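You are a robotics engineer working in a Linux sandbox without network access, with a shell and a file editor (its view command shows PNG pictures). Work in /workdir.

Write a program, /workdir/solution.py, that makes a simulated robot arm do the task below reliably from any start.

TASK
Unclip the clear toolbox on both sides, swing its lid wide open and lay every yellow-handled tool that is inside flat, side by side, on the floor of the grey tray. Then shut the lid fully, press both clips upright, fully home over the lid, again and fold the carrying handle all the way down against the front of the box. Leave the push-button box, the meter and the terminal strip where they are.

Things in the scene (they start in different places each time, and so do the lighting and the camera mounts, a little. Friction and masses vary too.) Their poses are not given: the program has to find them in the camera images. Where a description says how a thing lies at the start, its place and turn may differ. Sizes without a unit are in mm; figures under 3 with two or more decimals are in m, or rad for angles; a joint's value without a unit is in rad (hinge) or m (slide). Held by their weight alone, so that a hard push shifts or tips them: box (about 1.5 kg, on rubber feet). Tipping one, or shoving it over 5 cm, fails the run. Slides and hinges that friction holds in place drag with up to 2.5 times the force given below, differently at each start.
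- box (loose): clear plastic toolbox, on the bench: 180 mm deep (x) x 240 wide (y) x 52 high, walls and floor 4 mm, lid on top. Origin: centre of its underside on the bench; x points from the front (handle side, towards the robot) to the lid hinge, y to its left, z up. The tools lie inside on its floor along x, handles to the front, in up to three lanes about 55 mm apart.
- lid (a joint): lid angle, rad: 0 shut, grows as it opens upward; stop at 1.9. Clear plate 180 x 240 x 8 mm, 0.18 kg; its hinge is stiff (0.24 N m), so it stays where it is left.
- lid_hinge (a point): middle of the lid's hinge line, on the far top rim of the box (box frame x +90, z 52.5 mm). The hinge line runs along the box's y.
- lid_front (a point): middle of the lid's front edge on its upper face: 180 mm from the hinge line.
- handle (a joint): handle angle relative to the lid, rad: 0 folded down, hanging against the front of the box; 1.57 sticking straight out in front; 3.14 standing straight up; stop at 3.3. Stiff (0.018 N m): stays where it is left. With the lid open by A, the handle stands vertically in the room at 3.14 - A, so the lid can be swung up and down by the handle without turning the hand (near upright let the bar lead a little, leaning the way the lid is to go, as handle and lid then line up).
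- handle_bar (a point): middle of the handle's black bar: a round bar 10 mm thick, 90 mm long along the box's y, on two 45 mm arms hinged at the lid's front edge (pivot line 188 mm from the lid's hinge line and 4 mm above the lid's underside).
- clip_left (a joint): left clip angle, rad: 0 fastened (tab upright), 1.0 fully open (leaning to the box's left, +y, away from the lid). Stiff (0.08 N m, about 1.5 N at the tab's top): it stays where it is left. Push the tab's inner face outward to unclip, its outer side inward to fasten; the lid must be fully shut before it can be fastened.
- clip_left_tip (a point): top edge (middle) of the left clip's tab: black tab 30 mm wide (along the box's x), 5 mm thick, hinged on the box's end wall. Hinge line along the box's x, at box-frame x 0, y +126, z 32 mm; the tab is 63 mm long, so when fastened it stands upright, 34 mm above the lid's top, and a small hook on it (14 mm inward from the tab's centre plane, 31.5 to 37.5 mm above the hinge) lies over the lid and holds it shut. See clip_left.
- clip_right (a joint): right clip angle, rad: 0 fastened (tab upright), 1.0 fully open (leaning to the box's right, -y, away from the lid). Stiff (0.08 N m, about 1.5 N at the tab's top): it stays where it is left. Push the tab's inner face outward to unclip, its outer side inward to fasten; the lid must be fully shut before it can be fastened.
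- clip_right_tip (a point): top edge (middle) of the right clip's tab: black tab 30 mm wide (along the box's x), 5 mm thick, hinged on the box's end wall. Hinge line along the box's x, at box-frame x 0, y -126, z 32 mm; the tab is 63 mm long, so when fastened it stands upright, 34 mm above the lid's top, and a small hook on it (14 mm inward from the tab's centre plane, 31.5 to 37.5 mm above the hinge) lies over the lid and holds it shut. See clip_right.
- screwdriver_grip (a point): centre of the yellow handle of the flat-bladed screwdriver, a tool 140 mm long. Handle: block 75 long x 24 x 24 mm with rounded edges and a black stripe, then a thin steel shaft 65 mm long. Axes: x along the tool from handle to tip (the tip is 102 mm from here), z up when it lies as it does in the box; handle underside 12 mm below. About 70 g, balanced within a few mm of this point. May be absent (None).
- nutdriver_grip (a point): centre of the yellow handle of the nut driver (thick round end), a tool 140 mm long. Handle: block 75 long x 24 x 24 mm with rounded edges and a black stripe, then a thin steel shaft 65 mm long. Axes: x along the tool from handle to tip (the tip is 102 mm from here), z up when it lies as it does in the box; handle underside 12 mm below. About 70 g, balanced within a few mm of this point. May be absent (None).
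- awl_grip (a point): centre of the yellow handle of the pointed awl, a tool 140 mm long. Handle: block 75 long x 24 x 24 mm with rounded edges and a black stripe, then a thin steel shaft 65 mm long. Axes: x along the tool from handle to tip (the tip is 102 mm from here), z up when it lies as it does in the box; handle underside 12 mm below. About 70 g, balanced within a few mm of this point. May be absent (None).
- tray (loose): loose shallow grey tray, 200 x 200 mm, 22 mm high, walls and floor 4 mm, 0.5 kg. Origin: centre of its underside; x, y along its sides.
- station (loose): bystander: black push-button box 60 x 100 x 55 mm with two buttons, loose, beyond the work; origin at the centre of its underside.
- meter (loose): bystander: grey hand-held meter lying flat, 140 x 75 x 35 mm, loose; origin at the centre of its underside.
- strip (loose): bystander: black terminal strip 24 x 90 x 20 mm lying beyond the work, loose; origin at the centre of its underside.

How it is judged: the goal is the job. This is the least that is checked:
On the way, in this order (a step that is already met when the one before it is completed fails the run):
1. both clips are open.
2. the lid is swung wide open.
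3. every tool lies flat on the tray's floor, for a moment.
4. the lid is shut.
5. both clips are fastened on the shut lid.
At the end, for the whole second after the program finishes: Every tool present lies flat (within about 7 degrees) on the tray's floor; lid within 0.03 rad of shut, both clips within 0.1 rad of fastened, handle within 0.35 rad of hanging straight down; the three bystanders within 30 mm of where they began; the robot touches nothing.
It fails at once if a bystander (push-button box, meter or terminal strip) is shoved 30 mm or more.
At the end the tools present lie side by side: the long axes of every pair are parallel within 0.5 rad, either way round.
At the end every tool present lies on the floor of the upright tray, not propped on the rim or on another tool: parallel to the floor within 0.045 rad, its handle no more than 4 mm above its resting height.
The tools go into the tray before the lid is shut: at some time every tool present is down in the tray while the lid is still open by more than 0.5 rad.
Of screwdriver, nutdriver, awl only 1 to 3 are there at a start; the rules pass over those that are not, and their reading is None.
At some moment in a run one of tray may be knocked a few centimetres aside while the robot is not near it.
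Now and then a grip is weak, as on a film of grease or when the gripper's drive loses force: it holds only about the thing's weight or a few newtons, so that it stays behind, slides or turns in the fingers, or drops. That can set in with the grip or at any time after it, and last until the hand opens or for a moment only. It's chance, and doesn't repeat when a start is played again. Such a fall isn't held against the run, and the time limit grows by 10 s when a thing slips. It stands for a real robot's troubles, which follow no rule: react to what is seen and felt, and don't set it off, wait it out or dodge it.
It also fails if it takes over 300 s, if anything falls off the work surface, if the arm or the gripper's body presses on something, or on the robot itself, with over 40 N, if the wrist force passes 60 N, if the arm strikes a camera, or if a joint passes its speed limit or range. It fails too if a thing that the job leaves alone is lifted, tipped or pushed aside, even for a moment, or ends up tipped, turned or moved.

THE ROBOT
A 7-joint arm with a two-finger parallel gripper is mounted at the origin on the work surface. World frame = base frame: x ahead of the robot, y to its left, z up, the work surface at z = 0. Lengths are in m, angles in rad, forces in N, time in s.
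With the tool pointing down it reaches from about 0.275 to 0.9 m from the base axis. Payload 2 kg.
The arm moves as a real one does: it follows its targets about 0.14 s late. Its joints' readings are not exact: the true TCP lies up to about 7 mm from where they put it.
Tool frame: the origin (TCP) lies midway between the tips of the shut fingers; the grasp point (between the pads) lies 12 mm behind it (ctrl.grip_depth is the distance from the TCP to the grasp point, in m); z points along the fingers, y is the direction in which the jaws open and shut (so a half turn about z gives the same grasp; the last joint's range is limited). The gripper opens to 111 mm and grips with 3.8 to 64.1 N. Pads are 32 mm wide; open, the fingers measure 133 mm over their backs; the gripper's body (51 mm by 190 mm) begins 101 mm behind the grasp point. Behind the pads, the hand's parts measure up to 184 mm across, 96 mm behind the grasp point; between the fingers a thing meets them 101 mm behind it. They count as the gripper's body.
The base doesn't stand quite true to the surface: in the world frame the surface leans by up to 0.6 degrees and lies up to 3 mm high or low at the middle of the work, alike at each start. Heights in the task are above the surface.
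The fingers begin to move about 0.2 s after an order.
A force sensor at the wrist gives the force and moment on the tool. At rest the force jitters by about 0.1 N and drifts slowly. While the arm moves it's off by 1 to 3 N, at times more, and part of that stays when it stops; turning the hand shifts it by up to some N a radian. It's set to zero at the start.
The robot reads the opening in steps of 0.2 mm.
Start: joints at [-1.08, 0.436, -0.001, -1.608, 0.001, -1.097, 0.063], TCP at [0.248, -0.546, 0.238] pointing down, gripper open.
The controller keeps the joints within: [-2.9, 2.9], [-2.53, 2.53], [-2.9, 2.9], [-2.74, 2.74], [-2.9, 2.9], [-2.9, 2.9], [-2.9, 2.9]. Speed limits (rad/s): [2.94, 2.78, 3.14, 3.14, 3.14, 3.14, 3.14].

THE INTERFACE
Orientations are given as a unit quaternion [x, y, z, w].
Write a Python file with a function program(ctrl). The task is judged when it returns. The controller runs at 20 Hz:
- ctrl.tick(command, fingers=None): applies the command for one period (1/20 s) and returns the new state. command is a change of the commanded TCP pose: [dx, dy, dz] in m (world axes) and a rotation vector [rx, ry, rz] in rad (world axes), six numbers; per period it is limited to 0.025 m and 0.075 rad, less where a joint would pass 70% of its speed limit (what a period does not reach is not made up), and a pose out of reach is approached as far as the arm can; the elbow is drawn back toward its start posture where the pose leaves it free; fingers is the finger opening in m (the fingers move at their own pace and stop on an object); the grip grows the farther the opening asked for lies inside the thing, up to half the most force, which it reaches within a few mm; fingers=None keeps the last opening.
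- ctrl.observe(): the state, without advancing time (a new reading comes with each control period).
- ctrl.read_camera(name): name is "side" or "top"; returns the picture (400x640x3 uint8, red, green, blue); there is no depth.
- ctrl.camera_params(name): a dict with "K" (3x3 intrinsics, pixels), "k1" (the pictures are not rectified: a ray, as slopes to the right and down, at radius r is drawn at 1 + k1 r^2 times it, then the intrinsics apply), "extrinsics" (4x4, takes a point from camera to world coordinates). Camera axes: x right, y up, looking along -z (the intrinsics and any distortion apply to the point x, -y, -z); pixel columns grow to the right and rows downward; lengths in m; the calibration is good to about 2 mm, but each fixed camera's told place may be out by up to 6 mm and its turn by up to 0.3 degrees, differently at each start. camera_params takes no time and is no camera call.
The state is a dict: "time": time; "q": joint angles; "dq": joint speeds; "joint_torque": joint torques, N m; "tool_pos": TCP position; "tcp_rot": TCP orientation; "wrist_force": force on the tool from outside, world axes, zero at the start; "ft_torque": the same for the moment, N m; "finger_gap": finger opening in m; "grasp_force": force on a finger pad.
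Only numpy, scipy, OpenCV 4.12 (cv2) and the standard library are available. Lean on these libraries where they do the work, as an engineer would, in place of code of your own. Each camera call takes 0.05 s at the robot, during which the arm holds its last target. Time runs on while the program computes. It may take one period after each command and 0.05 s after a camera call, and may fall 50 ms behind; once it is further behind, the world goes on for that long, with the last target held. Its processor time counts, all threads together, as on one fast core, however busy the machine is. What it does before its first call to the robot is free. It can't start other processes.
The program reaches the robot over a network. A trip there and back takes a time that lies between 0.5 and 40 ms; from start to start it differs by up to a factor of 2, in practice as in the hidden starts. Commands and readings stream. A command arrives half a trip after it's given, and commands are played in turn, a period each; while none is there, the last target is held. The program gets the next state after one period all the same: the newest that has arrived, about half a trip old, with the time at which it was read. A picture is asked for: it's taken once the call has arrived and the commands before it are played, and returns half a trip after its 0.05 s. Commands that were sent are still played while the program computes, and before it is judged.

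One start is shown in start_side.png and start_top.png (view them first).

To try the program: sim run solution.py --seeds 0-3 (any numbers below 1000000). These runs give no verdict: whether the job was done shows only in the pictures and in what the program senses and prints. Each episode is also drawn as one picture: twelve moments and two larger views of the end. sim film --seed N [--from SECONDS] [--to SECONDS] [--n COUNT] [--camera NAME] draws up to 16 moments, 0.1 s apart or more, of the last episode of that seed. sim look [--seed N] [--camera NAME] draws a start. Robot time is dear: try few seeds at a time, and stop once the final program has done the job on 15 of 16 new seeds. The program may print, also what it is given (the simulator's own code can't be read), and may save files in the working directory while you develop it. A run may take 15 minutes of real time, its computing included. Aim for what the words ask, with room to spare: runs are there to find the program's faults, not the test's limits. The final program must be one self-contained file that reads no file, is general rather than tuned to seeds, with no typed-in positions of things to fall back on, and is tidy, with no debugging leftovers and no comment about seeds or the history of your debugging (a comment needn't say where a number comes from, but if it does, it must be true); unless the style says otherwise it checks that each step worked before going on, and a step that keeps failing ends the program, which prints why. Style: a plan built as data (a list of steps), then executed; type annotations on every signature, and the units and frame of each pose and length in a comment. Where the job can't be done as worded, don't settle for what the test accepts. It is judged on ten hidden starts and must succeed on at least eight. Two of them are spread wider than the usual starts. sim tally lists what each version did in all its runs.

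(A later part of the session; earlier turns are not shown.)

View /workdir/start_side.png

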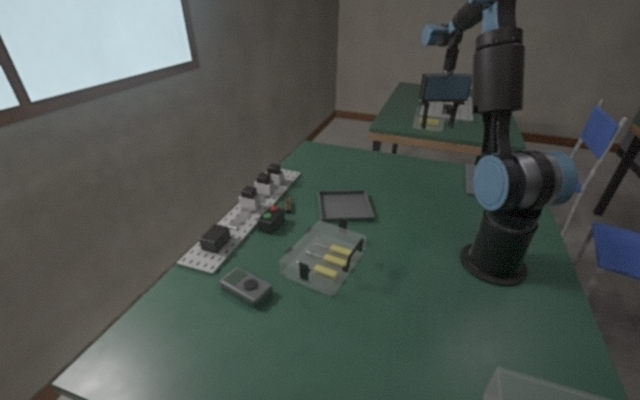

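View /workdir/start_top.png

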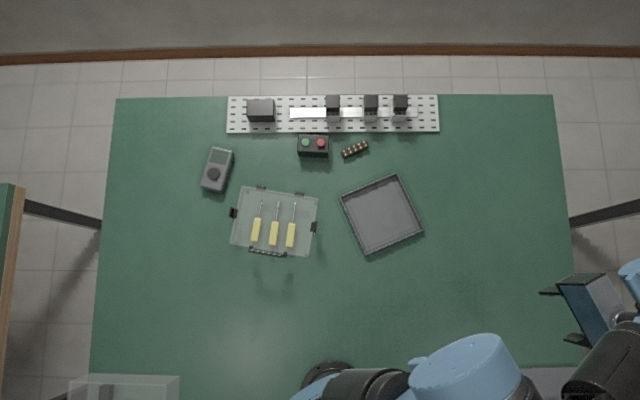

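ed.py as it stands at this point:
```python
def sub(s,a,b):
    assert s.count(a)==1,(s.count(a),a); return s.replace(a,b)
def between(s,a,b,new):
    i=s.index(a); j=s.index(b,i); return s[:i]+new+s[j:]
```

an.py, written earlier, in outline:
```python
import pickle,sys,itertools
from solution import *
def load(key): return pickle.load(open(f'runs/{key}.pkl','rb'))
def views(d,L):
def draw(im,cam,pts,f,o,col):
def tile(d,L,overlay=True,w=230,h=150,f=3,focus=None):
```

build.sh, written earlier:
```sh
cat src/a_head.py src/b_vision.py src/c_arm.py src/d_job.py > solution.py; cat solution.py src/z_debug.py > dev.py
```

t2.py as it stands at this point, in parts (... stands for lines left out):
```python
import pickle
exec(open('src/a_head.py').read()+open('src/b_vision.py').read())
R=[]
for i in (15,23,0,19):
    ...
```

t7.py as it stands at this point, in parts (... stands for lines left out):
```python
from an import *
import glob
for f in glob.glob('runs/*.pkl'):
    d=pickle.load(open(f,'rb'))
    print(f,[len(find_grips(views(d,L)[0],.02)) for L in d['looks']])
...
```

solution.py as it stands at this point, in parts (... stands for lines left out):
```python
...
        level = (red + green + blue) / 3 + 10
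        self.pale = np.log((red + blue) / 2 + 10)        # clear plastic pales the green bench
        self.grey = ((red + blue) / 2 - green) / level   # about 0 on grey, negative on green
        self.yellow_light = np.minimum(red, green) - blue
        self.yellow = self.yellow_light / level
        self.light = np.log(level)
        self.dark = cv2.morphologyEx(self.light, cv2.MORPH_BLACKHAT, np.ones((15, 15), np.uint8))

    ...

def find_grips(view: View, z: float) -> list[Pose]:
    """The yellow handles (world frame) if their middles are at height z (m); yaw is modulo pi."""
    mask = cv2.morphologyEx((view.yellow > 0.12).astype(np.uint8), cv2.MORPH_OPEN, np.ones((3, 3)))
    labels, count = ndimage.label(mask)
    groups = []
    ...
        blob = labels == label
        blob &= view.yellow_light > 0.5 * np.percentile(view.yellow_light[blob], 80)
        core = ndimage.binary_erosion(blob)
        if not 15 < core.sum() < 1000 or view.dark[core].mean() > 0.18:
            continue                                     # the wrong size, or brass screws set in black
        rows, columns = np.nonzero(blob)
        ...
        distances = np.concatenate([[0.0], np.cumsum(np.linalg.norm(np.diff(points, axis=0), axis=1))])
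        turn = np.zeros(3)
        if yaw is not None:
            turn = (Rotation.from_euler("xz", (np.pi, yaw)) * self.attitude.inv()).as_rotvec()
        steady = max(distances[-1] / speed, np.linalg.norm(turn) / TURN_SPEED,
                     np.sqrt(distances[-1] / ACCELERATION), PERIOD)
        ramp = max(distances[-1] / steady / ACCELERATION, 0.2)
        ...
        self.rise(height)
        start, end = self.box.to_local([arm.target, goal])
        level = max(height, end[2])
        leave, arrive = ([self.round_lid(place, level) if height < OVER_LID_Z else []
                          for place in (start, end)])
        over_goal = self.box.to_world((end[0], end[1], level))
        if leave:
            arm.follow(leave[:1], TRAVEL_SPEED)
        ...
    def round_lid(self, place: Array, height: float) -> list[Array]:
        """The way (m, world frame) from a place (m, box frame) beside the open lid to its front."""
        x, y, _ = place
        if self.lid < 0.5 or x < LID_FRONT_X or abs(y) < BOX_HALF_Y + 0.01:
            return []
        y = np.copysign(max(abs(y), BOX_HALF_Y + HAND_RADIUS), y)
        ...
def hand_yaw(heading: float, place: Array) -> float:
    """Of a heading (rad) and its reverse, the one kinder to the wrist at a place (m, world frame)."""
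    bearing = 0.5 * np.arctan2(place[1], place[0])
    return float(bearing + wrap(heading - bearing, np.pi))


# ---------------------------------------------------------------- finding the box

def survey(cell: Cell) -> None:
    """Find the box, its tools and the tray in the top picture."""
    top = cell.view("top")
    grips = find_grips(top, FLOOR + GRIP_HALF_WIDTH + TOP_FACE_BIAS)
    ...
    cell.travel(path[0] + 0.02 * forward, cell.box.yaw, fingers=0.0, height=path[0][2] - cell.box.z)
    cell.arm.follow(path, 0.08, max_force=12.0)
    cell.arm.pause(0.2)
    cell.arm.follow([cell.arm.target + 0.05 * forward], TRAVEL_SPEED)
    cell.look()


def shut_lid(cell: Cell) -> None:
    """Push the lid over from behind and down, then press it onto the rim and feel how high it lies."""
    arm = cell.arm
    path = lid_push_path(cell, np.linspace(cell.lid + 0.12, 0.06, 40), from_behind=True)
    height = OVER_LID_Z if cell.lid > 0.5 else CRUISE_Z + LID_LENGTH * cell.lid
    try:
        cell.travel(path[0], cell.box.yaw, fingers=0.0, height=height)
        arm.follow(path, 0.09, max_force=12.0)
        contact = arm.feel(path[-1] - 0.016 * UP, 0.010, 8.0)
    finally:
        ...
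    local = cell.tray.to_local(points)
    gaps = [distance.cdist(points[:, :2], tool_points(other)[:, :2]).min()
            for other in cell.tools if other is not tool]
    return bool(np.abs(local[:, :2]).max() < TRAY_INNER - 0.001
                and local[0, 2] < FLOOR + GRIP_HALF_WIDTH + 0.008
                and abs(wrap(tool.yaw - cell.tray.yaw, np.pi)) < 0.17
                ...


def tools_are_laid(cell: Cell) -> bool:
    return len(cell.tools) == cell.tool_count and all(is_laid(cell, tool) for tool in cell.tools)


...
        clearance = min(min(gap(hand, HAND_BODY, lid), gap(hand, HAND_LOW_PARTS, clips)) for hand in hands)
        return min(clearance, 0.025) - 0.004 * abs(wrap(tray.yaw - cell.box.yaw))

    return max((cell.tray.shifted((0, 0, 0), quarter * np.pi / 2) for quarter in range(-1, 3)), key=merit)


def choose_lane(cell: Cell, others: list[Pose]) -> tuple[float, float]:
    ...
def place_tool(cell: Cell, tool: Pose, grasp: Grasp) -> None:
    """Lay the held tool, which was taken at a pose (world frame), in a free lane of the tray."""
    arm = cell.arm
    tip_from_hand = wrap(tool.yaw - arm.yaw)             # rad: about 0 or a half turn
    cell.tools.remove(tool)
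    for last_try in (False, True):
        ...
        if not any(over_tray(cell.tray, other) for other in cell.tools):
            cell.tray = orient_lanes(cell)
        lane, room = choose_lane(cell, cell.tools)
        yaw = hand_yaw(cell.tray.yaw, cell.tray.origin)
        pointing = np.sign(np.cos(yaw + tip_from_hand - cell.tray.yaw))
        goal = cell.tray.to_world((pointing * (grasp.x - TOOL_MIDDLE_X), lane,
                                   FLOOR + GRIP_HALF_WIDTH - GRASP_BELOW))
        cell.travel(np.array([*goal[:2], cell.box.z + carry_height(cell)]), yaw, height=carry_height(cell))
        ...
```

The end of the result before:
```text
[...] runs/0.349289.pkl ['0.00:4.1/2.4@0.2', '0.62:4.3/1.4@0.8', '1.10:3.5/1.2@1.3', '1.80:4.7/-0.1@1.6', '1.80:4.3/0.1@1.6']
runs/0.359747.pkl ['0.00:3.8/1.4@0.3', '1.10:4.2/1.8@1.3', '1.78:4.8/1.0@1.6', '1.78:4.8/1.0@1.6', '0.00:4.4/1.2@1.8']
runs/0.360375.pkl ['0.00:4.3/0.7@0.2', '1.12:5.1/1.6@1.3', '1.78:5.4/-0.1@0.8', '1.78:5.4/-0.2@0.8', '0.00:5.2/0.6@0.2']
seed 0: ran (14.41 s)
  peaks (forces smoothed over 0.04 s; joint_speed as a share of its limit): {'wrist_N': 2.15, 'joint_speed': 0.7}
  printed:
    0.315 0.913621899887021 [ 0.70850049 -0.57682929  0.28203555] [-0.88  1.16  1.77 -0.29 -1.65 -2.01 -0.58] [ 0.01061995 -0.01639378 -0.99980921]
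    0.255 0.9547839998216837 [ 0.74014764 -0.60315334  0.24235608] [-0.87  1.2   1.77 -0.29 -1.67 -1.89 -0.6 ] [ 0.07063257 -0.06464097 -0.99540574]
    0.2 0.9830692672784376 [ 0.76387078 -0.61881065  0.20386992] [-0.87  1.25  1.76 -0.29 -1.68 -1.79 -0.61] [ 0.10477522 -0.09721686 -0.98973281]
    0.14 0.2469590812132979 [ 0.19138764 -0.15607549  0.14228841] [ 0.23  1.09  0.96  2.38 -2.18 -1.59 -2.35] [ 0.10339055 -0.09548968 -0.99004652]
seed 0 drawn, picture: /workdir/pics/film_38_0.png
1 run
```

```bash
cd /workdir; python3 - <<'E'
from ed import *
s=open('src/b_vision.py').read()
s=sub(s,"""        self.yellow_light = np.minimum(red, green) - blue
        self.yellow = self.yellow_light / level
""","""        self.yellow_light = cv2.morphologyEx(np.minimum(red, green) - blue, cv2.MORPH_TOPHAT,
                                             np.ones((31, 31), np.uint8))
        self.yellow = self.yellow_light / level          # both count from the colour round about
""")
s=sub(s,"(view.yellow > 0.12)","(view.yellow > 0.15)")
s=sub(s,"view.dark[core].mean() > 0.18:","view.dark[core].mean() > 0.8 * view.yellow[core].mean():")
open('src/b_vision.py','w').write(s)

s=open('src/c_arm.py').read()
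s=sub(s,"""            turn = (Rotation.from_euler("xz", (np.pi, yaw)) * self.attitude.inv()).as_rotvec()
""","""            upright = Rotation.from_euler("xz", (np.pi, self.yaw)) * self.attitude.inv()
            turn = upright.as_rotvec() + (yaw - self.yaw) * UP    # never through yaw = pi
""")
open('src/c_arm.py','w').write(s)

s=open('src/d_job.py').read()
s=sub(s,"""    return float(bearing + wrap(heading - bearing, np.pi))
""","""    return float(bearing + wrap(heading - bearing, np.pi))


def wrist_allows(yaw: float, place: Array) -> bool:
    \"\"\"Whether the hand can take a yaw (rad) at a place (m, world frame), well inside the wrist's range.\"\"\"
    return bool(abs(wrap(yaw)) < 2.2 and abs(wrap(yaw) - np.arctan2(place[1], place[0])) < 2.3)
""")
s=sub(s,"""    return max((cell.tray.shifted((0, 0, 0), quarter * np.pi / 2) for quarter in range(-1, 3)), key=merit)
""","""    turned = [cell.tray.shifted((0, 0, 0), quarter * np.pi / 2) for quarter in range(-1, 3)]
    return max((tray for tray in turned if wrist_allows(tray.yaw, tray.origin)), key=merit)
""")
s=sub(s,"tip_from_hand = wrap(tool.yaw - arm.yaw)             # rad: about 0 or a half turn","tip_from_hand = tool.yaw - arm.yaw                   # rad: 0 or a half turn")
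s=sub(s,"""        yaw = hand_yaw(cell.tray.yaw, cell.tray.origin)
        pointing = np.sign(np.cos(yaw + tip_from_hand - cell.tray.yaw))
""","""        pointing, yaw = 1, wrap(cell.tray.yaw - tip_from_hand)
        if not wrist_allows(yaw, cell.tray.origin):
            pointing, yaw = -1, wrap(yaw + np.pi)
""")
s=sub(s,"TRAY_INNER - 0.001","TRAY_INNER - 0.004")
s=sub(s,"len(cell.tools) == cell.tool_count and","len(cell.tools) >= cell.tool_count and")
s=sub(s,"""    cell.arm.follow([cell.arm.target + 0.05 * forward], TRAVEL_SPEED)
    cell.look()
""","""    cell.arm.follow([cell.arm.target + 0.05 * forward], TRAVEL_SPEED)
    cell.look()
    cell.tool_count = max(cell.tool_count, len(cell.tools))      # glare on the lid may have hidden one
""")
s=between(s,"    height = OVER_LID_Z if cell.lid","        arm.follow(path, 0.09, max",'''    x, y, _ = cell.box.to_local(path[0])
    cell.travel(cell.box.to_world((min(x, HINGE[0] - 0.02), y, OVER_LID_Z)), cell.box.yaw, fingers=0.0,
                height=OVER_LID_Z)
    arm.follow([cell.box.to_world((x, y, HINGE[2] + LID_LENGTH + 0.028))], TRAVEL_SPEED)
    arm.settle()
    try:
        arm.follow([path[0]], 0.15, max_force=12.0)
''')
s=sub(s,"""        leave, arrive = ([self.round_lid(place, level) if height < OVER_LID_Z else []
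                          for place in (start, end)])
""","""        leave, arrive = self.round_lid(start, level), self.round_lid(end, level)
""")
s=sub(s,"if self.lid < 0.5 or x < LID_FRONT_X","if self.lid < 0.5 or height >= OVER_LID_Z or x < LID_FRONT_X")
open('src/d_job.py','w').write(s)
E
sh build.sh; python3 t7.py; cat > t10.py <<'E'
from an import *
import glob
for f in glob.glob('runs/*.pkl'):
    d=pickle.load(open(f,'rb'));w=[]
    for L in d['looks'][2:]:
        if len(L['tools'])==0 or L['lid']<1.5: continue
        V=views(d,L);box=Pose(*L['box']);tray=Pose(*L['tray'])
        T=find_tools(*V,box.z+FLOOR,lambda g:(tray if over_tray(tray,g) else box).yaw)
        for t in L['tools']:
            q=min(T,key=lambda q:np.hypot(q.x-t[0],q.y-t[1]));w.append((np.hypot(q.x-t[0],q.y-t[1])*1e3,abs(q.z-t[2])*1e3,abs(wrap(q.yaw-t[3]))))
    print(f,np.max(w,0))
E
python3 t10.py; sed -n '/^# -* the cell/,$p' solution.py; awk 'length>110' solution.py | wc -l
```

```text
runs/0.336068.pkl [2, 2, 2, 2, 2, 2, 2, 2, 2, 2]
runs/0.349289.pkl [3, 3, 3, 3, 6, 5, 3, 3, 3, 3, 3]
runs/0.325291.pkl [2, 2, 2, 4, 4, 2, 2, 2, 2, 2, 2, 2, 2, 2, 2]
runs/0.348148.pkl [3, 3, 3, 3, 3, 3, 3, 3, 3, 3, 3]
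runs/0.340078.pkl [3, 3, 3, 3, 3, 3, 3, 3, 3, 3, 3, 3, 3, 3, 3]
runs/0.359747.pkl [1, 1, 1, 3, 3, 1, 1, 1, 1]
runs/0.360375.pkl [3, 3, 3, 3, 3, 5, 5, 5, 3, 3, 3]
runs/0.332947.pkl [3, 3, 4, 3, 5, 3, 3, 3, 3, 3, 4, 3, 3, 3, 3]
runs/0.328611.pkl [2, 2, 4, 4, 3, 2, 2, 2, 2, 2, 2, 3]
[2, 2, 3, 1, 2, 1, 2, 2, 3, 1, 1, 2, 3, 2, 1, 2, 2, 2, 3, 1, 3, 3, 3, 2]
runs/0.336068.pkl [0.52 0.   0.01]
runs/0.349289.pkl [1.33 0.   0.02]
runs/0.325291.pkl [1.69 0.   0.03]
runs/0.348148.pkl [0.96 0.   0.01]
runs/0.340078.pkl [4.29 0.   0.1 ]
runs/0.359747.pkl [0.33 0.   0.02]
runs/0.360375.pkl [1.14 0.   0.02]
runs/0.332947.pkl [2.69 0.   0.09]
runs/0.328611.pkl [0.64 0.   0.01]
# ---------------------------------------------------------------- the cell: arm, cameras, what is known

# Heights of the TCP above the bench (m).
CRUISE_Z = 0.135          # clears the shut box with its clips and handle upright
CARRY_Z = 0.100           # a held tool clears the open box and its open clips
OVER_LID_Z = 0.315        # clears the open lid and its handle
PARK = (0.24, 0.40)       # m, world x and |y|: here the arm hides nothing from the cameras
HAND_RADIUS = 0.118       # m about the TCP that the hand and a held tool may sweep, with a margin
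LID_FRONT_X = -0.025      # m, box frame: the hand passes the open lid in front of this
LID_ANGLES = np.arange(0.0, 1.93, 0.025)
SHUT = np.zeros(1)


@dataclass
class Cell:
    """The robot and its latest knowledge of the scene. Poses: world frame; angles: rad."""
    arm: Arm
    cameras: dict[str, Camera]
    box: Pose = field(init=False)
    tray: Pose = field(init=False)        # its x axis runs along the lanes for the tools
    tool_count: int = field(init=False)
    tools: list[Pose] = field(default_factory=list)
    clips: dict[int, float] = field(default_factory=dict)
    lid: float = 0.0
    handle: float = 0.0
    box_touched: bool = False
    lid_pressed_home: bool = False
    clips_pressed_home: dict[int, bool] = field(default_factory=dict)
    handle_pressed_home: bool = False
    hemmed_in: bool = False               # the fingers found no room beside a tool

    def view(self, name: str) -> View:
        """A fresh view from a camera, averaged over two pictures."""
        return View(self.cameras[name], np.mean([self.arm.ctrl.read_camera(name) for _ in range(2)], axis=0))

    def rise(self, height: float) -> None:
        """Go straight up to at least a height (m) above the bench."""
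        climb = self.box.z + height - self.arm.target[2]
        if climb > 0.001:
            self.arm.follow([self.arm.target + climb * UP], TRAVEL_SPEED)

    def travel(self, goal: Array, yaw: float, fingers: float | None = None,
               height: float = CRUISE_Z) -> None:
        """Rise, cross at a height (m) above the bench and come down on a position (m, world frame).

        The hand ends at `yaw` (rad). A low crossing goes round the front of an open lid.
        """
        arm = self.arm
        self.rise(height)
        start, end = self.box.to_local([arm.target, goal])
        level = max(height, end[2])
        leave, arrive = self.round_lid(start, level), self.round_lid(end, level)
        over_goal = self.box.to_world((end[0], end[1], level))
        if leave:
            arm.follow(leave[:1], TRAVEL_SPEED)
        arm.follow(leave[1:] + (arrive[::-1] or [over_goal]), TRAVEL_SPEED, yaw, fingers)
        if arrive:
            arm.follow([over_goal], TRAVEL_SPEED)
        arm.settle()
        if fingers is not None and abs(arm.gap - fingers) > 0.002:
            arm.set_fingers(fingers)
        if end[2] < level:
            arm.follow([goal], TRAVEL_SPEED)
            arm.settle()

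    def round_lid(self, place: Array, height: float) -> list[Array]:
        """The way (m, world frame) from a place (m, box frame) beside the open lid to its front."""
        x, y, _ = place
        if self.lid < 0.5 or height >= OVER_LID_Z or x < LID_FRONT_X or abs(y) < BOX_HALF_Y + 0.01:
            return []
        y = np.copysign(max(abs(y), BOX_HALF_Y + HAND_RADIUS), y)
        return list(self.box.to_world([(x, y, height), (LID_FRONT_X, y, height)]))

    def park(self) -> None:
        """Take the arm out of the cameras' way, to the nearer side."""
        height = max(CRUISE_Z, self.arm.target[2] - self.box.z)
        goal = np.array([PARK[0], np.copysign(PARK[1], self.arm.target[1]), self.box.z + height])
        self.travel(goal, 0.0, height=height)

    def track_tray(self, top: View) -> None:
        """Follow the tray, and the tools in it, if it has been knocked aside."""
        seen, score = find_tray(top, self.box)
        if score > 0.25 and score > tray_score(top, self.tray) + 0.04:
            seen = replace(seen, yaw=self.tray.yaw + wrap(seen.yaw - self.tray.yaw, np.pi / 2))
            self.tools = [seen.shifted(self.tray.to_local(tool.origin), tool.yaw - self.tray.yaw)
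                          if over_tray(self.tray, tool) else tool for tool in self.tools]
            self.tray = seen

    def look(self, lids: Array = LID_ANGLES) -> None:
        """Park and measure everything anew; the lid's angle (rad) is sought among `lids`."""
        self.park()
        views = top, side = self.view("top"), self.view("side")
        self.lid, self.handle = measure_handle(views, self.box, lids)
        self.clips = {k: measure_clip(views, self.box, k) for k in (LEFT, RIGHT)}
        if self.lid < 0.04:
            seen, score = fit_pose(lambda box: box_score(top, box, self.clips), self.box)
            if score > box_score(top, self.box, self.clips) + 0.1:
                self.box = seen
        self.track_tray(top)
        self.tools = find_tools(top, side, self.box.z + FLOOR,
                                lambda grip: (self.tray if over_tray(self.tray, grip) else self.box).yaw)


def hand_yaw(heading: float, place: Array) -> float:
    """Of a heading (rad) and its reverse, the one kinder to the wrist at a place (m, world frame)."""
    bearing = 0.5 * np.arctan2(place[1], place[0])
    return float(bearing + wrap(heading - bearing, np.pi))


def wrist_allows(yaw: float, place: Array) -> bool:
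    """Whether the hand can take a yaw (rad) at a place (m, world frame), well inside the wrist's range."""
    return bool(abs(wrap(yaw)) < 2.2 and abs(wrap(yaw) - np.arctan2(place[1], place[0])) < 2.3)


# ---------------------------------------------------------------- finding the box

def survey(cell: Cell) -> None:
    """Find the box, its tools and the tray in the top picture."""
    top = cell.view("top")
    grips = find_grips(top, FLOOR + GRIP_HALF_WIDTH + TOP_FACE_BIAS)
    if not 1 <= len(grips) <= 3:
        raise StepFailed(f"{len(grips)} yellow handles are in sight")
    box, box_fit = find_box(top, grips)
    tray, tray_fit = find_tray(top, box)
    if box_fit < 0.35 or tray_fit < 0.2:
        raise StepFailed(f"the box fits the picture by {box_fit:.2f}, the tray by {tray_fit:.2f}")
    side = cell.view("side")
    align_camera(side, box)
    cell.box, cell.tool_count = box, len(grips)
    cell.tray = replace(tray, yaw=box.yaw + wrap(tray.yaw - box.yaw, np.pi / 2))
    cell.clips = {k: measure_clip((top, side), box, k) for k in (LEFT, RIGHT)}
    cell.lid, cell.handle = measure_handle((top, side), box, SHUT)


def touch_box(cell: Cell) -> None:
    """Feel for the lid, an end wall and the front wall, and correct the box and cameras by them."""
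    arm = cell.arm
    side = LEFT if cell.box.y < 0 else RIGHT
    wall_z = BOX_RIM_Z - 0.004
    probes = (   # where the TCP meets the box (m, box frame), outward normal, margin for error (m)
        ((0.0, 0.0, LID_TOP_Z), (0, 0, 1), 0.016),
        ((-0.057, side * (BOX_HALF_Y + FINGER_THICKNESS), wall_z), (0, side, 0), 0.025),
        ((-BOX_HALF_X - FINGER_HALF_WIDTH, side * 0.092, wall_z), (-1, 0, 0), 0.025))
    for point, normal, margin in probes:
        expected, outward = cell.box.to_world(point), cell.box.axes @ normal
        start = expected + margin * outward
        above = np.array([start[0], start[1], max(start[2], cell.box.z + LID_TOP_Z + 0.005)])
        cell.travel(above, cell.box.yaw, fingers=0.0)
        if above[2] > start[2] and arm.feel(start, 0.018, 5.0) is not None:
            raise StepFailed("the fingers came down on something beside the box")
        contact = arm.feel(expected - margin * outward, 0.012, 2.5)
        if contact is None:
            raise StepFailed("the fingers did not meet the box")
        arm.follow([contact + 0.005 * outward], 0.1)
        error = outward * ((contact - expected) @ outward)
        cell.box = Pose(*(cell.box.origin + error), cell.box.yaw)
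        cell.tray = Pose(*(cell.tray.origin + error), cell.tray.yaw)
        for camera in cell.cameras.values():
            camera.shift += error
    cell.box_touched = True


# ---------------------------------------------------------------- clips

CLIP_OPEN, CLIP_STOP = 0.95, 1.0          # rad


def open_clip(cell: Cell, side: int) -> None:
    """Push a tab's inner face outward with the shut fingers, keeping above its hook."""
    angles = np.linspace(-0.12, CLIP_OPEN, 16)
    radii = np.interp(angles, (0.0, 0.6, CLIP_STOP), (0.046, 0.054, 0.057))
    path = cell.box.to_world([
        on_clip((0.0, -CLIP_HALF_THICKNESS, radius), side, angle) - (0.0, side * FINGER_THICKNESS, 0.0)
        for angle, radius in zip(angles, radii)])
    cell.travel(path[0], cell.box.yaw, fingers=0.0)
    cell.arm.follow(path, 0.05, max_force=11.0)
    cell.arm.settle()


def fasten_clip(cell: Cell, side: int) -> None:
    """Push a tab's top inward along its arc with the shut fingers, then press it home."""
    outward = cell.box.axes @ (0, side, 0)
    path = cell.box.to_world([
        on_clip((0.0, CLIP_HALF_THICKNESS, CLIP_LENGTH), side, angle) + (0.0, side * FINGER_THICKNESS, -0.007)
        for angle in np.linspace(CLIP_STOP, 0.0, 21)])
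    cell.travel(path[0] + 0.006 * outward, cell.box.yaw, fingers=0.0)
    cell.arm.follow(path[:-2], 0.05, max_force=11.0)
    contact = cell.arm.feel(path[-1] - 0.004 * outward, 0.010, 4.0)
    short = 0.0 if contact is None else (contact - path[-1]) @ outward
    cell.arm.follow([cell.arm.target + 0.008 * outward], 0.1)
    cell.clips_pressed_home[side] = bool(short < 0.003)


def clip_is_open(cell: Cell, side: int) -> bool:
    return cell.clips[side] > 0.75


def clip_is_fastened(cell: Cell, side: int) -> bool:
    return cell.clips_pressed_home.get(side, False) and cell.clips[side] < 0.25


def both_clips(cell: Cell, done: Callable[[Cell, int], bool]) -> bool:
    return done(cell, LEFT) and done(cell, RIGHT)


def move_clips(cell: Cell, move: Callable[[Cell, int], None], done: Callable[[Cell, int], bool]) -> None:
    """Move each clip that is not yet done, the nearer one first, then look."""
    nearer = LEFT if cell.box.to_local(cell.arm.target)[1] > 0 else RIGHT
    for side in (nearer, -nearer):
        if not done(cell, side):
            move(cell, side)
    cell.look(SHUT)


# ---------------------------------------------------------------- lid and carrying handle

LID_LIFTED, LID_WIDE = 1.1, 1.8           # rad: as far as the handle takes it, and wide open
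LID_PUSH_RADIUS, LID_PUSH_Y = 0.155, 0.088   # m from the hinge line, and from the lid's middle
BAR_DEPTH = 0.015                         # m from the fingertips up to the gripped bar


def lift_lid(cell: Cell) -> None:
    """Stand the handle upright, grip its bar and raise the lid by it without turning the hand."""
    arm, box = cell.arm, cell.box

    def hold(lid: float, handle: float) -> Array:
        return box.to_world(bar_centre(lid, handle)) - BAR_DEPTH * UP

    start = hold(cell.lid, cell.handle)
    cell.travel(start + 0.03 * UP, hand_yaw(box.yaw + np.pi / 2, start), fingers=0.04,
                height=start[2] - box.z + 0.05)
    arm.follow([start], 0.06, max_force=8.0)
    arm.set_fingers(2 * BAR_RADIUS + 0.004)
    arm.follow([hold(cell.lid, h) for h in np.linspace(cell.handle, np.pi - cell.lid, 6)], 0.05)
    arm.settle()
    arm.set_fingers(0.0)
    try:
        arm.follow([hold(lid, np.pi - lid) for lid in np.linspace(cell.lid, LID_LIFTED, 24)], 0.09,
                   go_on=lambda: arm.gap > BAR_RADIUS)
        arm.pause(0.2)
    finally:
        arm.set_fingers(0.035)
        arm.follow([arm.target + 0.04 * UP], TRAVEL_SPEED)
    cell.look()


def lid_push_path(cell: Cell, angles: Array, from_behind: bool) -> Array:
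    """TCP positions (m, world frame) that keep the shut fingers on a face of the lid, beside the handle."""
    y = -np.copysign(LID_PUSH_Y, cell.box.origin @ cell.box.axes[:, 1])
    face = LID_THICKNESS if from_behind else 0.0
    path = []
    for angle in angles:
        at_tip, at_edge = on_lid([(-LID_PUSH_RADIUS, y, face), (-LID_LENGTH, y, face)], angle)
        x = (max(at_tip[0], at_edge[0]) + FINGER_HALF_WIDTH if from_behind
             else min(at_tip[0], at_edge[0]) - FINGER_HALF_WIDTH)
        path.append((x, y, at_tip[2]))
    return cell.box.to_world(path)


def push_lid_open(cell: Cell) -> None:
    """Push the raised lid on from underneath until it is wide open."""
    path = lid_push_path(cell, np.linspace(cell.lid - 0.12, LID_WIDE, 20), from_behind=False)
    forward = -cell.box.axes[:, 0]
    cell.travel(path[0] + 0.02 * forward, cell.box.yaw, fingers=0.0, height=path[0][2] - cell.box.z)
    cell.arm.follow(path, 0.08, max_force=12.0)
    cell.arm.pause(0.2)
    cell.arm.follow([cell.arm.target + 0.05 * forward], TRAVEL_SPEED)
    cell.look()
    cell.tool_count = max(cell.tool_count, len(cell.tools))      # glare on the lid may have hidden one


def shut_lid(cell: Cell) -> None:
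    """Push the lid over from behind and down, then press it onto the rim and feel how high it lies."""
    arm = cell.arm
    path = lid_push_path(cell, np.linspace(cell.lid + 0.12, 0.06, 40), from_behind=True)
    x, y, _ = cell.box.to_local(path[0])
    cell.travel(cell.box.to_world((min(x, HINGE[0] - 0.02), y, OVER_LID_Z)), cell.box.yaw, fingers=0.0,
                height=OVER_LID_Z)
    arm.follow([cell.box.to_world((x, y, HINGE[2] + LID_LENGTH + 0.028))], TRAVEL_SPEED)
    arm.settle()
    try:
        arm.follow([path[0]], 0.15, max_force=12.0)
        arm.follow(path, 0.09, max_force=12.0)
        contact = arm.feel(path[-1] - 0.016 * UP, 0.010, 8.0)
    finally:
        cell.rise(cell.box.to_local(arm.target)[2] + 0.07)
    cell.lid_pressed_home = contact is not None and cell.box.to_local(contact)[2] < LID_TOP_Z + 0.0025
    cell.look()


def fold_handle(cell: Cell) -> None:
    """Push the bar round its arc with the shut fingers: forward, then down, then back to the wall."""
    arm, box = cell.arm, cell.box
    beside = BAR_RADIUS + FINGER_HALF_WIDTH
    strokes = (   # handle angle (rad) at the end; TCP from the bar (m, box axes); direction off the bar
        (2.2, (beside, 0.0, -0.006), (1, 0, 0)),
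        (0.85, (0.0, 0.0, BAR_RADIUS), (0, 0, 1)),
        (0.0, (-beside, 0.0, -0.005), (-1, 0, 0)))
    angle, height = max(cell.handle, 0.4), CRUISE_Z
    for end, offset, off_bar in strokes:
        if angle <= end + 0.1:
            continue
        path = box.to_world([bar_centre(0.0, h) + offset for h in np.linspace(angle, end, 16)])
        away = box.axes @ off_bar
        cell.travel(path[0] + 0.009 * away, box.yaw, fingers=0.0, height=height)
        if end > 0.0:
            arm.follow(path, 0.05, max_force=11.0)
            arm.pause(0.2)
        else:
            arm.follow([point for point in path if (point - path[-1]) @ away > 0.006], 0.05, max_force=11.0)
            contact = arm.feel(path[-1] - 0.005 * away, 0.010, 3.0)
            cell.handle_pressed_home = contact is not None and (contact - path[-1]) @ away < 0.007
        arm.follow([arm.target + 0.009 * away], 0.1)
        angle, height = end, box.to_local(arm.target)[2]
    cell.look(SHUT)


# ---------------------------------------------------------------- tools

LANE_PITCH = 0.054                        # m between tools laid in the tray
TRAY_INNER = TRAY_HALF - FLOOR
TOOL_MIDDLE_X = (TOOL_TIP_X - GRIP_HALF_LENGTH) / 2     # m, tool frame
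HAND_BODY = (0.026, 0.095)                # m, half of the gripper's body along hand x and y
HAND_LOW_PARTS = (0.038, 0.032)           # m, the same for the fingers with a handle between them
GRASP_BELOW = 0.008                       # m from a handle's middle down to the fingertips


def tool_points(tool: Pose) -> Array:
    """Points (m, world frame) that cover a tool as seen from above."""
    grip = grid(np.linspace(-GRIP_HALF_LENGTH, GRIP_HALF_LENGTH, 16),
                np.linspace(-GRIP_HALF_WIDTH, GRIP_HALF_WIDTH, 3))
    shaft = grid(np.linspace(GRIP_HALF_LENGTH, TOOL_TIP_X, 14), np.array([-0.004, 0.004]))
    return tool.to_world(np.vstack([grip.reshape(-1, 3), shaft.reshape(-1, 3)]))


def wall_points(frame: Pose, half_x: float, half_y: float) -> Array:
    """Points (m, world frame) along both faces of the four walls of a container."""
    along = np.linspace(-1.0, 1.0, 61)
    ring = np.vstack([grid(along, np.array([-1.0, 1.0])).reshape(-1, 3),
                      grid(np.array([-1.0, 1.0]), along).reshape(-1, 3)])
    return frame.to_world(np.vstack([ring * (half_x - inset, half_y - inset, 0) for inset in (0, FLOOR)]))


def clip_points(cell: Cell) -> Array:
    """Points (m, world frame) that cover both clips' tabs."""
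    tab = grid(np.linspace(-CLIP_HALF_WIDTH, CLIP_HALF_WIDTH, 5), np.linspace(0.0, CLIP_LENGTH, 9))
    return cell.box.to_world(np.vstack([on_clip(tab.reshape(-1, 3)[:, [0, 2, 1]], side, angle)
                                        for side, angle in cell.clips.items()]))


def over_tray(tray: Pose, tool: Pose) -> bool:
    """Whether a tool's handle is within the tray's rim or close to it."""
    return bool(np.abs(tray.to_local(tool.origin)[:2]).max() < TRAY_HALF + 0.02)


def is_laid(cell: Cell, tool: Pose) -> bool:
    """Whether a tool lies flat on the tray's floor along the lanes, clear of the rim and the others."""
    points = tool_points(tool)
    local = cell.tray.to_local(points)
    gaps = [distance.cdist(points[:, :2], tool_points(other)[:, :2]).min()
            for other in cell.tools if other is not tool]
    return bool(np.abs(local[:, :2]).max() < TRAY_INNER - 0.004
                and local[0, 2] < FLOOR + GRIP_HALF_WIDTH + 0.008
                and abs(wrap(tool.yaw - cell.tray.yaw, np.pi)) < 0.17
                and min(gaps, default=1.0) > 0.004)


def tools_are_laid(cell: Cell) -> bool:
    return len(cell.tools) >= cell.tool_count and all(is_laid(cell, tool) for tool in cell.tools)


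def lanes(cell: Cell, tray: Pose) -> Array:
    """The lanes (m, tray y) for the tools, the farthest from the box first."""
    across = (np.arange(cell.tool_count) - (cell.tool_count - 1) / 2) * LANE_PITCH
    return across * np.copysign(1.0, tray.to_local(cell.box.origin)[1])


def orient_lanes(cell: Cell) -> Pose:
    """The tray's frame, turned so that laying tools clears the lid and clips with the least turn."""
    outline = grid(np.linspace(-LID_LENGTH, 0.0, 10), np.linspace(-BOX_HALF_Y, BOX_HALF_Y, 25))
    lid = cell.box.to_world(on_lid(outline.reshape(-1, 3), cell.lid))
    clips = clip_points(cell)

    def gap(frame: Pose, half_size: Vector, points: Array) -> float:
        return float((np.abs(frame.to_local(points)[:, :2]) - half_size).max(axis=1).min())

    def merit(tray: Pose) -> float:
        hands = [tray.shifted((-TOOL_MIDDLE_X, lane, 0.0)) for lane in lanes(cell, tray)]
        clearance = min(min(gap(hand, HAND_BODY, lid), gap(hand, HAND_LOW_PARTS, clips)) for hand in hands)
        return min(clearance, 0.025) - 0.004 * abs(wrap(tray.yaw - cell.box.yaw))

    turned = [cell.tray.shifted((0, 0, 0), quarter * np.pi / 2) for quarter in range(-1, 3)]
    return max((tray for tray in turned if wrist_allows(tray.yaw, tray.origin)), key=merit)


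def choose_lane(cell: Cell, others: list[Pose]) -> tuple[float, float]:
    """The first free lane (m, tray y), or else the widest gap, and the room (m) on each side of it."""
    taken = [cell.tray.to_local(tool_points(tool))[:, 1] for tool in others if over_tray(cell.tray, tool)]
    taken = np.concatenate(taken + [[-TRAY_INNER, TRAY_INNER]])

    def room(lane: float) -> float:
        return float(np.abs(taken - lane).min())

    free = [lane for lane in lanes(cell, cell.tray) if room(lane) > 0.033]
    lane = free[0] if free else max(np.arange(-0.07, 0.071, 0.002), key=room)
    return float(lane), room(lane)


@dataclass(frozen=True)
class Grasp:
    """A place x (m, tool frame) on a handle, and the play (m) that a finger has on each side there."""
    x: float
    left: float
    right: float

    @property
    def clearance(self) -> float:
        return min(self.left, self.right)


def plan_grasp(cell: Cell, tool: Pose) -> Grasp:
    """The grasp that leaves each finger the most room between the handle and whatever is beside it."""
    obstacles = [tool_points(other) for other in cell.tools
                 if other is not tool and other.z > tool.z - 2 * GRIP_HALF_WIDTH + 0.004]
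    tips = tool.z - GRASP_BELOW - cell.box.z
    if tips < BOX_RIM_Z + 0.003:
        obstacles.append(wall_points(cell.box, BOX_HALF_X, BOX_HALF_Y))
    if tips < TRAY_HEIGHT + 0.003:
        obstacles.append(wall_points(cell.tray, TRAY_HALF, TRAY_HALF))
    points = tool.to_local(np.vstack(obstacles + [clip_points(cell)]))
    grasps = []
    for x in (0.0, 0.012, -0.012, 0.024, -0.024):
        ys = points[np.abs(points[:, 0] - x) < FINGER_HALF_WIDTH + 0.004, 1]
        rooms = np.array([np.min(ys[ys > 0], initial=1.0), np.min(-ys[ys <= 0], initial=1.0)])
        grasps.append(Grasp(x, *np.minimum((rooms - GRIP_HALF_WIDTH - FINGER_THICKNESS) / 2, 0.013)))
    return max(grasps, key=lambda grasp: min(grasp.clearance, 0.006) - 0.1 * abs(grasp.x))


def next_tool(cell: Cell) -> Pose:
    """The tool to move next: one that is in the way in the tray, else the easiest to take."""
    loose = [tool for tool in cell.tools if not is_laid(cell, tool)]
    if not loose:
        raise StepFailed(f"{len(cell.tools)} of {cell.tool_count} tools are in sight")
    in_tray = [tool for tool in cell.tools if over_tray(cell.tray, tool)]
    in_the_way = [tool for tool in loose if tool in in_tray]
    if not in_the_way and choose_lane(cell, cell.tools)[1] < 0.029:
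        return min(in_tray, key=lambda tool: abs(cell.tray.to_local(tool.origin)[1]))
    return max(in_the_way or loose, key=lambda tool: (
        min(plan_grasp(cell, tool).clearance, 0.003), round(tool.z, 2),
        -np.linalg.norm(tool.origin - cell.tray.origin)))


def holds_tool(arm: Arm) -> bool:
    return arm.gap > GRIP_HALF_WIDTH


def over_handle(cell: Cell, point: Array) -> Array:
    """The position (m, world frame) above a point on a handle from which the fingers creep down."""
    return np.array([point[0], point[1], max(point[2] + 0.03, cell.box.z + BOX_RIM_Z + 0.012)])


def free_tool(cell: Cell, tool: Pose, grasp: Grasp) -> None:
    """Drag a hemmed-in tool towards its freer side, with the shut fingers on top of its handle."""
    arm = cell.arm
    top = tool.to_world((0.0, 0.0, GRIP_HALF_WIDTH))
    cell.travel(over_handle(cell, top), hand_yaw(tool.yaw, top), fingers=0.0)
    if arm.feel(top - 0.012 * UP, 0.012, 2.5) is None:
        raise StepFailed("the fingers did not meet the tool")
    arm.drag(np.copysign(0.022, grasp.left - grasp.right) * tool.axes[:, 1], 4.0)


def pick_tool(cell: Cell, tool: Pose, grasp: Grasp) -> None:
    """Take a tool by its handle and lift it clear."""
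    arm = cell.arm
    left, right = max(grasp.left, 0.003), max(grasp.right, 0.003)
    goal = tool.to_world((grasp.x, (left - right) / 2, -GRASP_BELOW))
    cell.travel(over_handle(cell, goal), hand_yaw(tool.yaw, goal), 2 * GRIP_HALF_WIDTH + left + right)
    contact = arm.feel(goal, 0.018, 4.0)
    if contact is not None and contact[2] > tool.z + 0.004:
        cell.hemmed_in = True
        raise StepFailed("the fingers came down on something beside the tool")
    arm.set_fingers(0.0)
    if not holds_tool(arm):
        raise StepFailed("the fingers closed on nothing")
    height = max(carry_height(cell), arm.target[2] - cell.box.z + 0.06)
    arm.follow([arm.target + (cell.box.z + height - arm.target[2]) * UP], 0.15)
    if not holds_tool(arm):
        raise StepFailed("the tool slipped from the fingers as it was lifted")


def carry_height(cell: Cell) -> float:
    """Height (m) of the TCP above the bench at which a tool is carried."""
    return CARRY_Z if cell.lid > 0.5 else CRUISE_Z


def place_tool(cell: Cell, tool: Pose, grasp: Grasp) -> None:
    """Lay the held tool, which was taken at a pose (world frame), in a free lane of the tray."""
    arm = cell.arm
    tip_from_hand = tool.yaw - arm.yaw                   # rad: 0 or a half turn
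    cell.tools.remove(tool)
    for last_try in (False, True):
        cell.track_tray(cell.view("top"))
        if not any(over_tray(cell.tray, other) for other in cell.tools):
            cell.tray = orient_lanes(cell)
        lane, room = choose_lane(cell, cell.tools)
        pointing, yaw = 1, wrap(cell.tray.yaw - tip_from_hand)
        if not wrist_allows(yaw, cell.tray.origin):
            pointing, yaw = -1, wrap(yaw + np.pi)
        goal = cell.tray.to_world((pointing * (grasp.x - TOOL_MIDDLE_X), lane,
                                   FLOOR + GRIP_HALF_WIDTH - GRASP_BELOW))
        cell.travel(np.array([*goal[:2], cell.box.z + carry_height(cell)]), yaw, height=carry_height(cell))
        if not holds_tool(arm):
            raise StepFailed("the tool slipped from the fingers as it was carried")
        arm.follow([goal + 0.042 * UP], 0.12, go_on=partial(holds_tool, arm))
        contact = arm.feel(goal - 0.012 * UP, 0.014, 3.0) if holds_tool(arm) else None
        if not holds_tool(arm):
            raise StepFailed("the tool slipped from the fingers as it was lowered")
        if last_try or contact is None or contact[2] < goal[2] + 0.012:
            break
        cell.park()                                      # stopped short: the tray may have moved
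    arm.set_fingers(2 * float(np.clip(room - FINGER_THICKNESS - 0.008, 0.015, 0.021)))
    arm.follow([arm.target + 0.04 * UP], 0.15)


def lay_tool(cell: Cell) -> None:
    """Move one tool to the tray, or first make room to grip it; then look at what came of it."""
    arm = cell.arm
    tool = next_tool(cell)
    grasp = plan_grasp(cell, tool)
    if grasp.clearance < (0.004 if cell.hemmed_in else 0.001):
        cell.hemmed_in = False
        free_tool(cell, tool, grasp)
    else:
        try:
            pick_tool(cell, tool, grasp)
            place_tool(cell, tool, grasp)
        except StepFailed:
            if holds_tool(arm) and arm.state["grasp_force"] > 1.0:       # set it down, do not drop it
                arm.feel(np.array([*arm.target[:2], cell.box.z]), 0.018, 3.0)
                arm.set_fingers(arm.gap + 0.012)
            raise
    cell.look()


# ---------------------------------------------------------------- the plan

@dataclass(frozen=True)
class Step:
    """An action that is tried until the check of its result holds, at most `tries` times."""
    name: str
    action: Callable[[Cell], None]
    done: Callable[[Cell], bool]
    tries: int = 3


def build_plan() -> list[Step]:
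    return [
        Step("find the box and the tray", survey, lambda cell: bool(cell.clips)),
        Step("touch the box", touch_box, lambda cell: cell.box_touched),
        Step("open both clips", partial(move_clips, move=open_clip, done=clip_is_open),
             partial(both_clips, done=clip_is_open)),
        Step("lift the lid by its handle", lift_lid, lambda cell: cell.lid > 0.85, tries=5),
        Step("push the lid wide open", push_lid_open, lambda cell: cell.lid > LID_WIDE - 0.15),
        Step("lay the tools in the tray", lay_tool, tools_are_laid, tries=10),
        Step("shut the lid", shut_lid, lambda cell: cell.lid_pressed_home and cell.lid < 0.1),
        Step("fasten both clips", partial(move_clips, move=fasten_clip, done=clip_is_fastened),
             partial(both_clips, done=clip_is_fastened)),
        Step("fold the handle down", fold_handle, lambda cell: cell.handle_pressed_home),
        Step("see that the tools still lie in order", lay_tool, tools_are_laid, tries=4),
    ]


def run_step(step: Step, cell: Cell) -> str | None:
    """Try a step until it is done; returns None, or else why it could not be done."""
    trouble = None
    for _ in range(step.tries):
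        if step.done(cell):
            return None
        trouble = "its check does not hold"
        try:
            step.action(cell)
        except StepFailed as failure:
            trouble = str(failure)
            print(f"{step.name}: {trouble}")
            if cell.box_touched:
                cell.look()
    return None if step.done(cell) else trouble


def execute(plan: list[Step], cell: Cell) -> None:
    """Run the steps in order; the first that keeps failing ends the job."""
    for step in plan:
        try:
            trouble = run_step(step, cell)
        except StepFailed as failure:
            trouble = f"while backing off, {failure}"
        if trouble is not None:
            print(f"Stopped: could not {step.name}: {trouble}.")
            return
    print("Done: the tools lie in the tray, and the box is shut, clipped and its handle folded.")


def program(ctrl: Any) -> None:
    cameras = {name: Camera(ctrl.camera_params(name)) for name in ("top", "side")}
    execute(build_plan(), Cell(Arm(ctrl), cameras))
2
```

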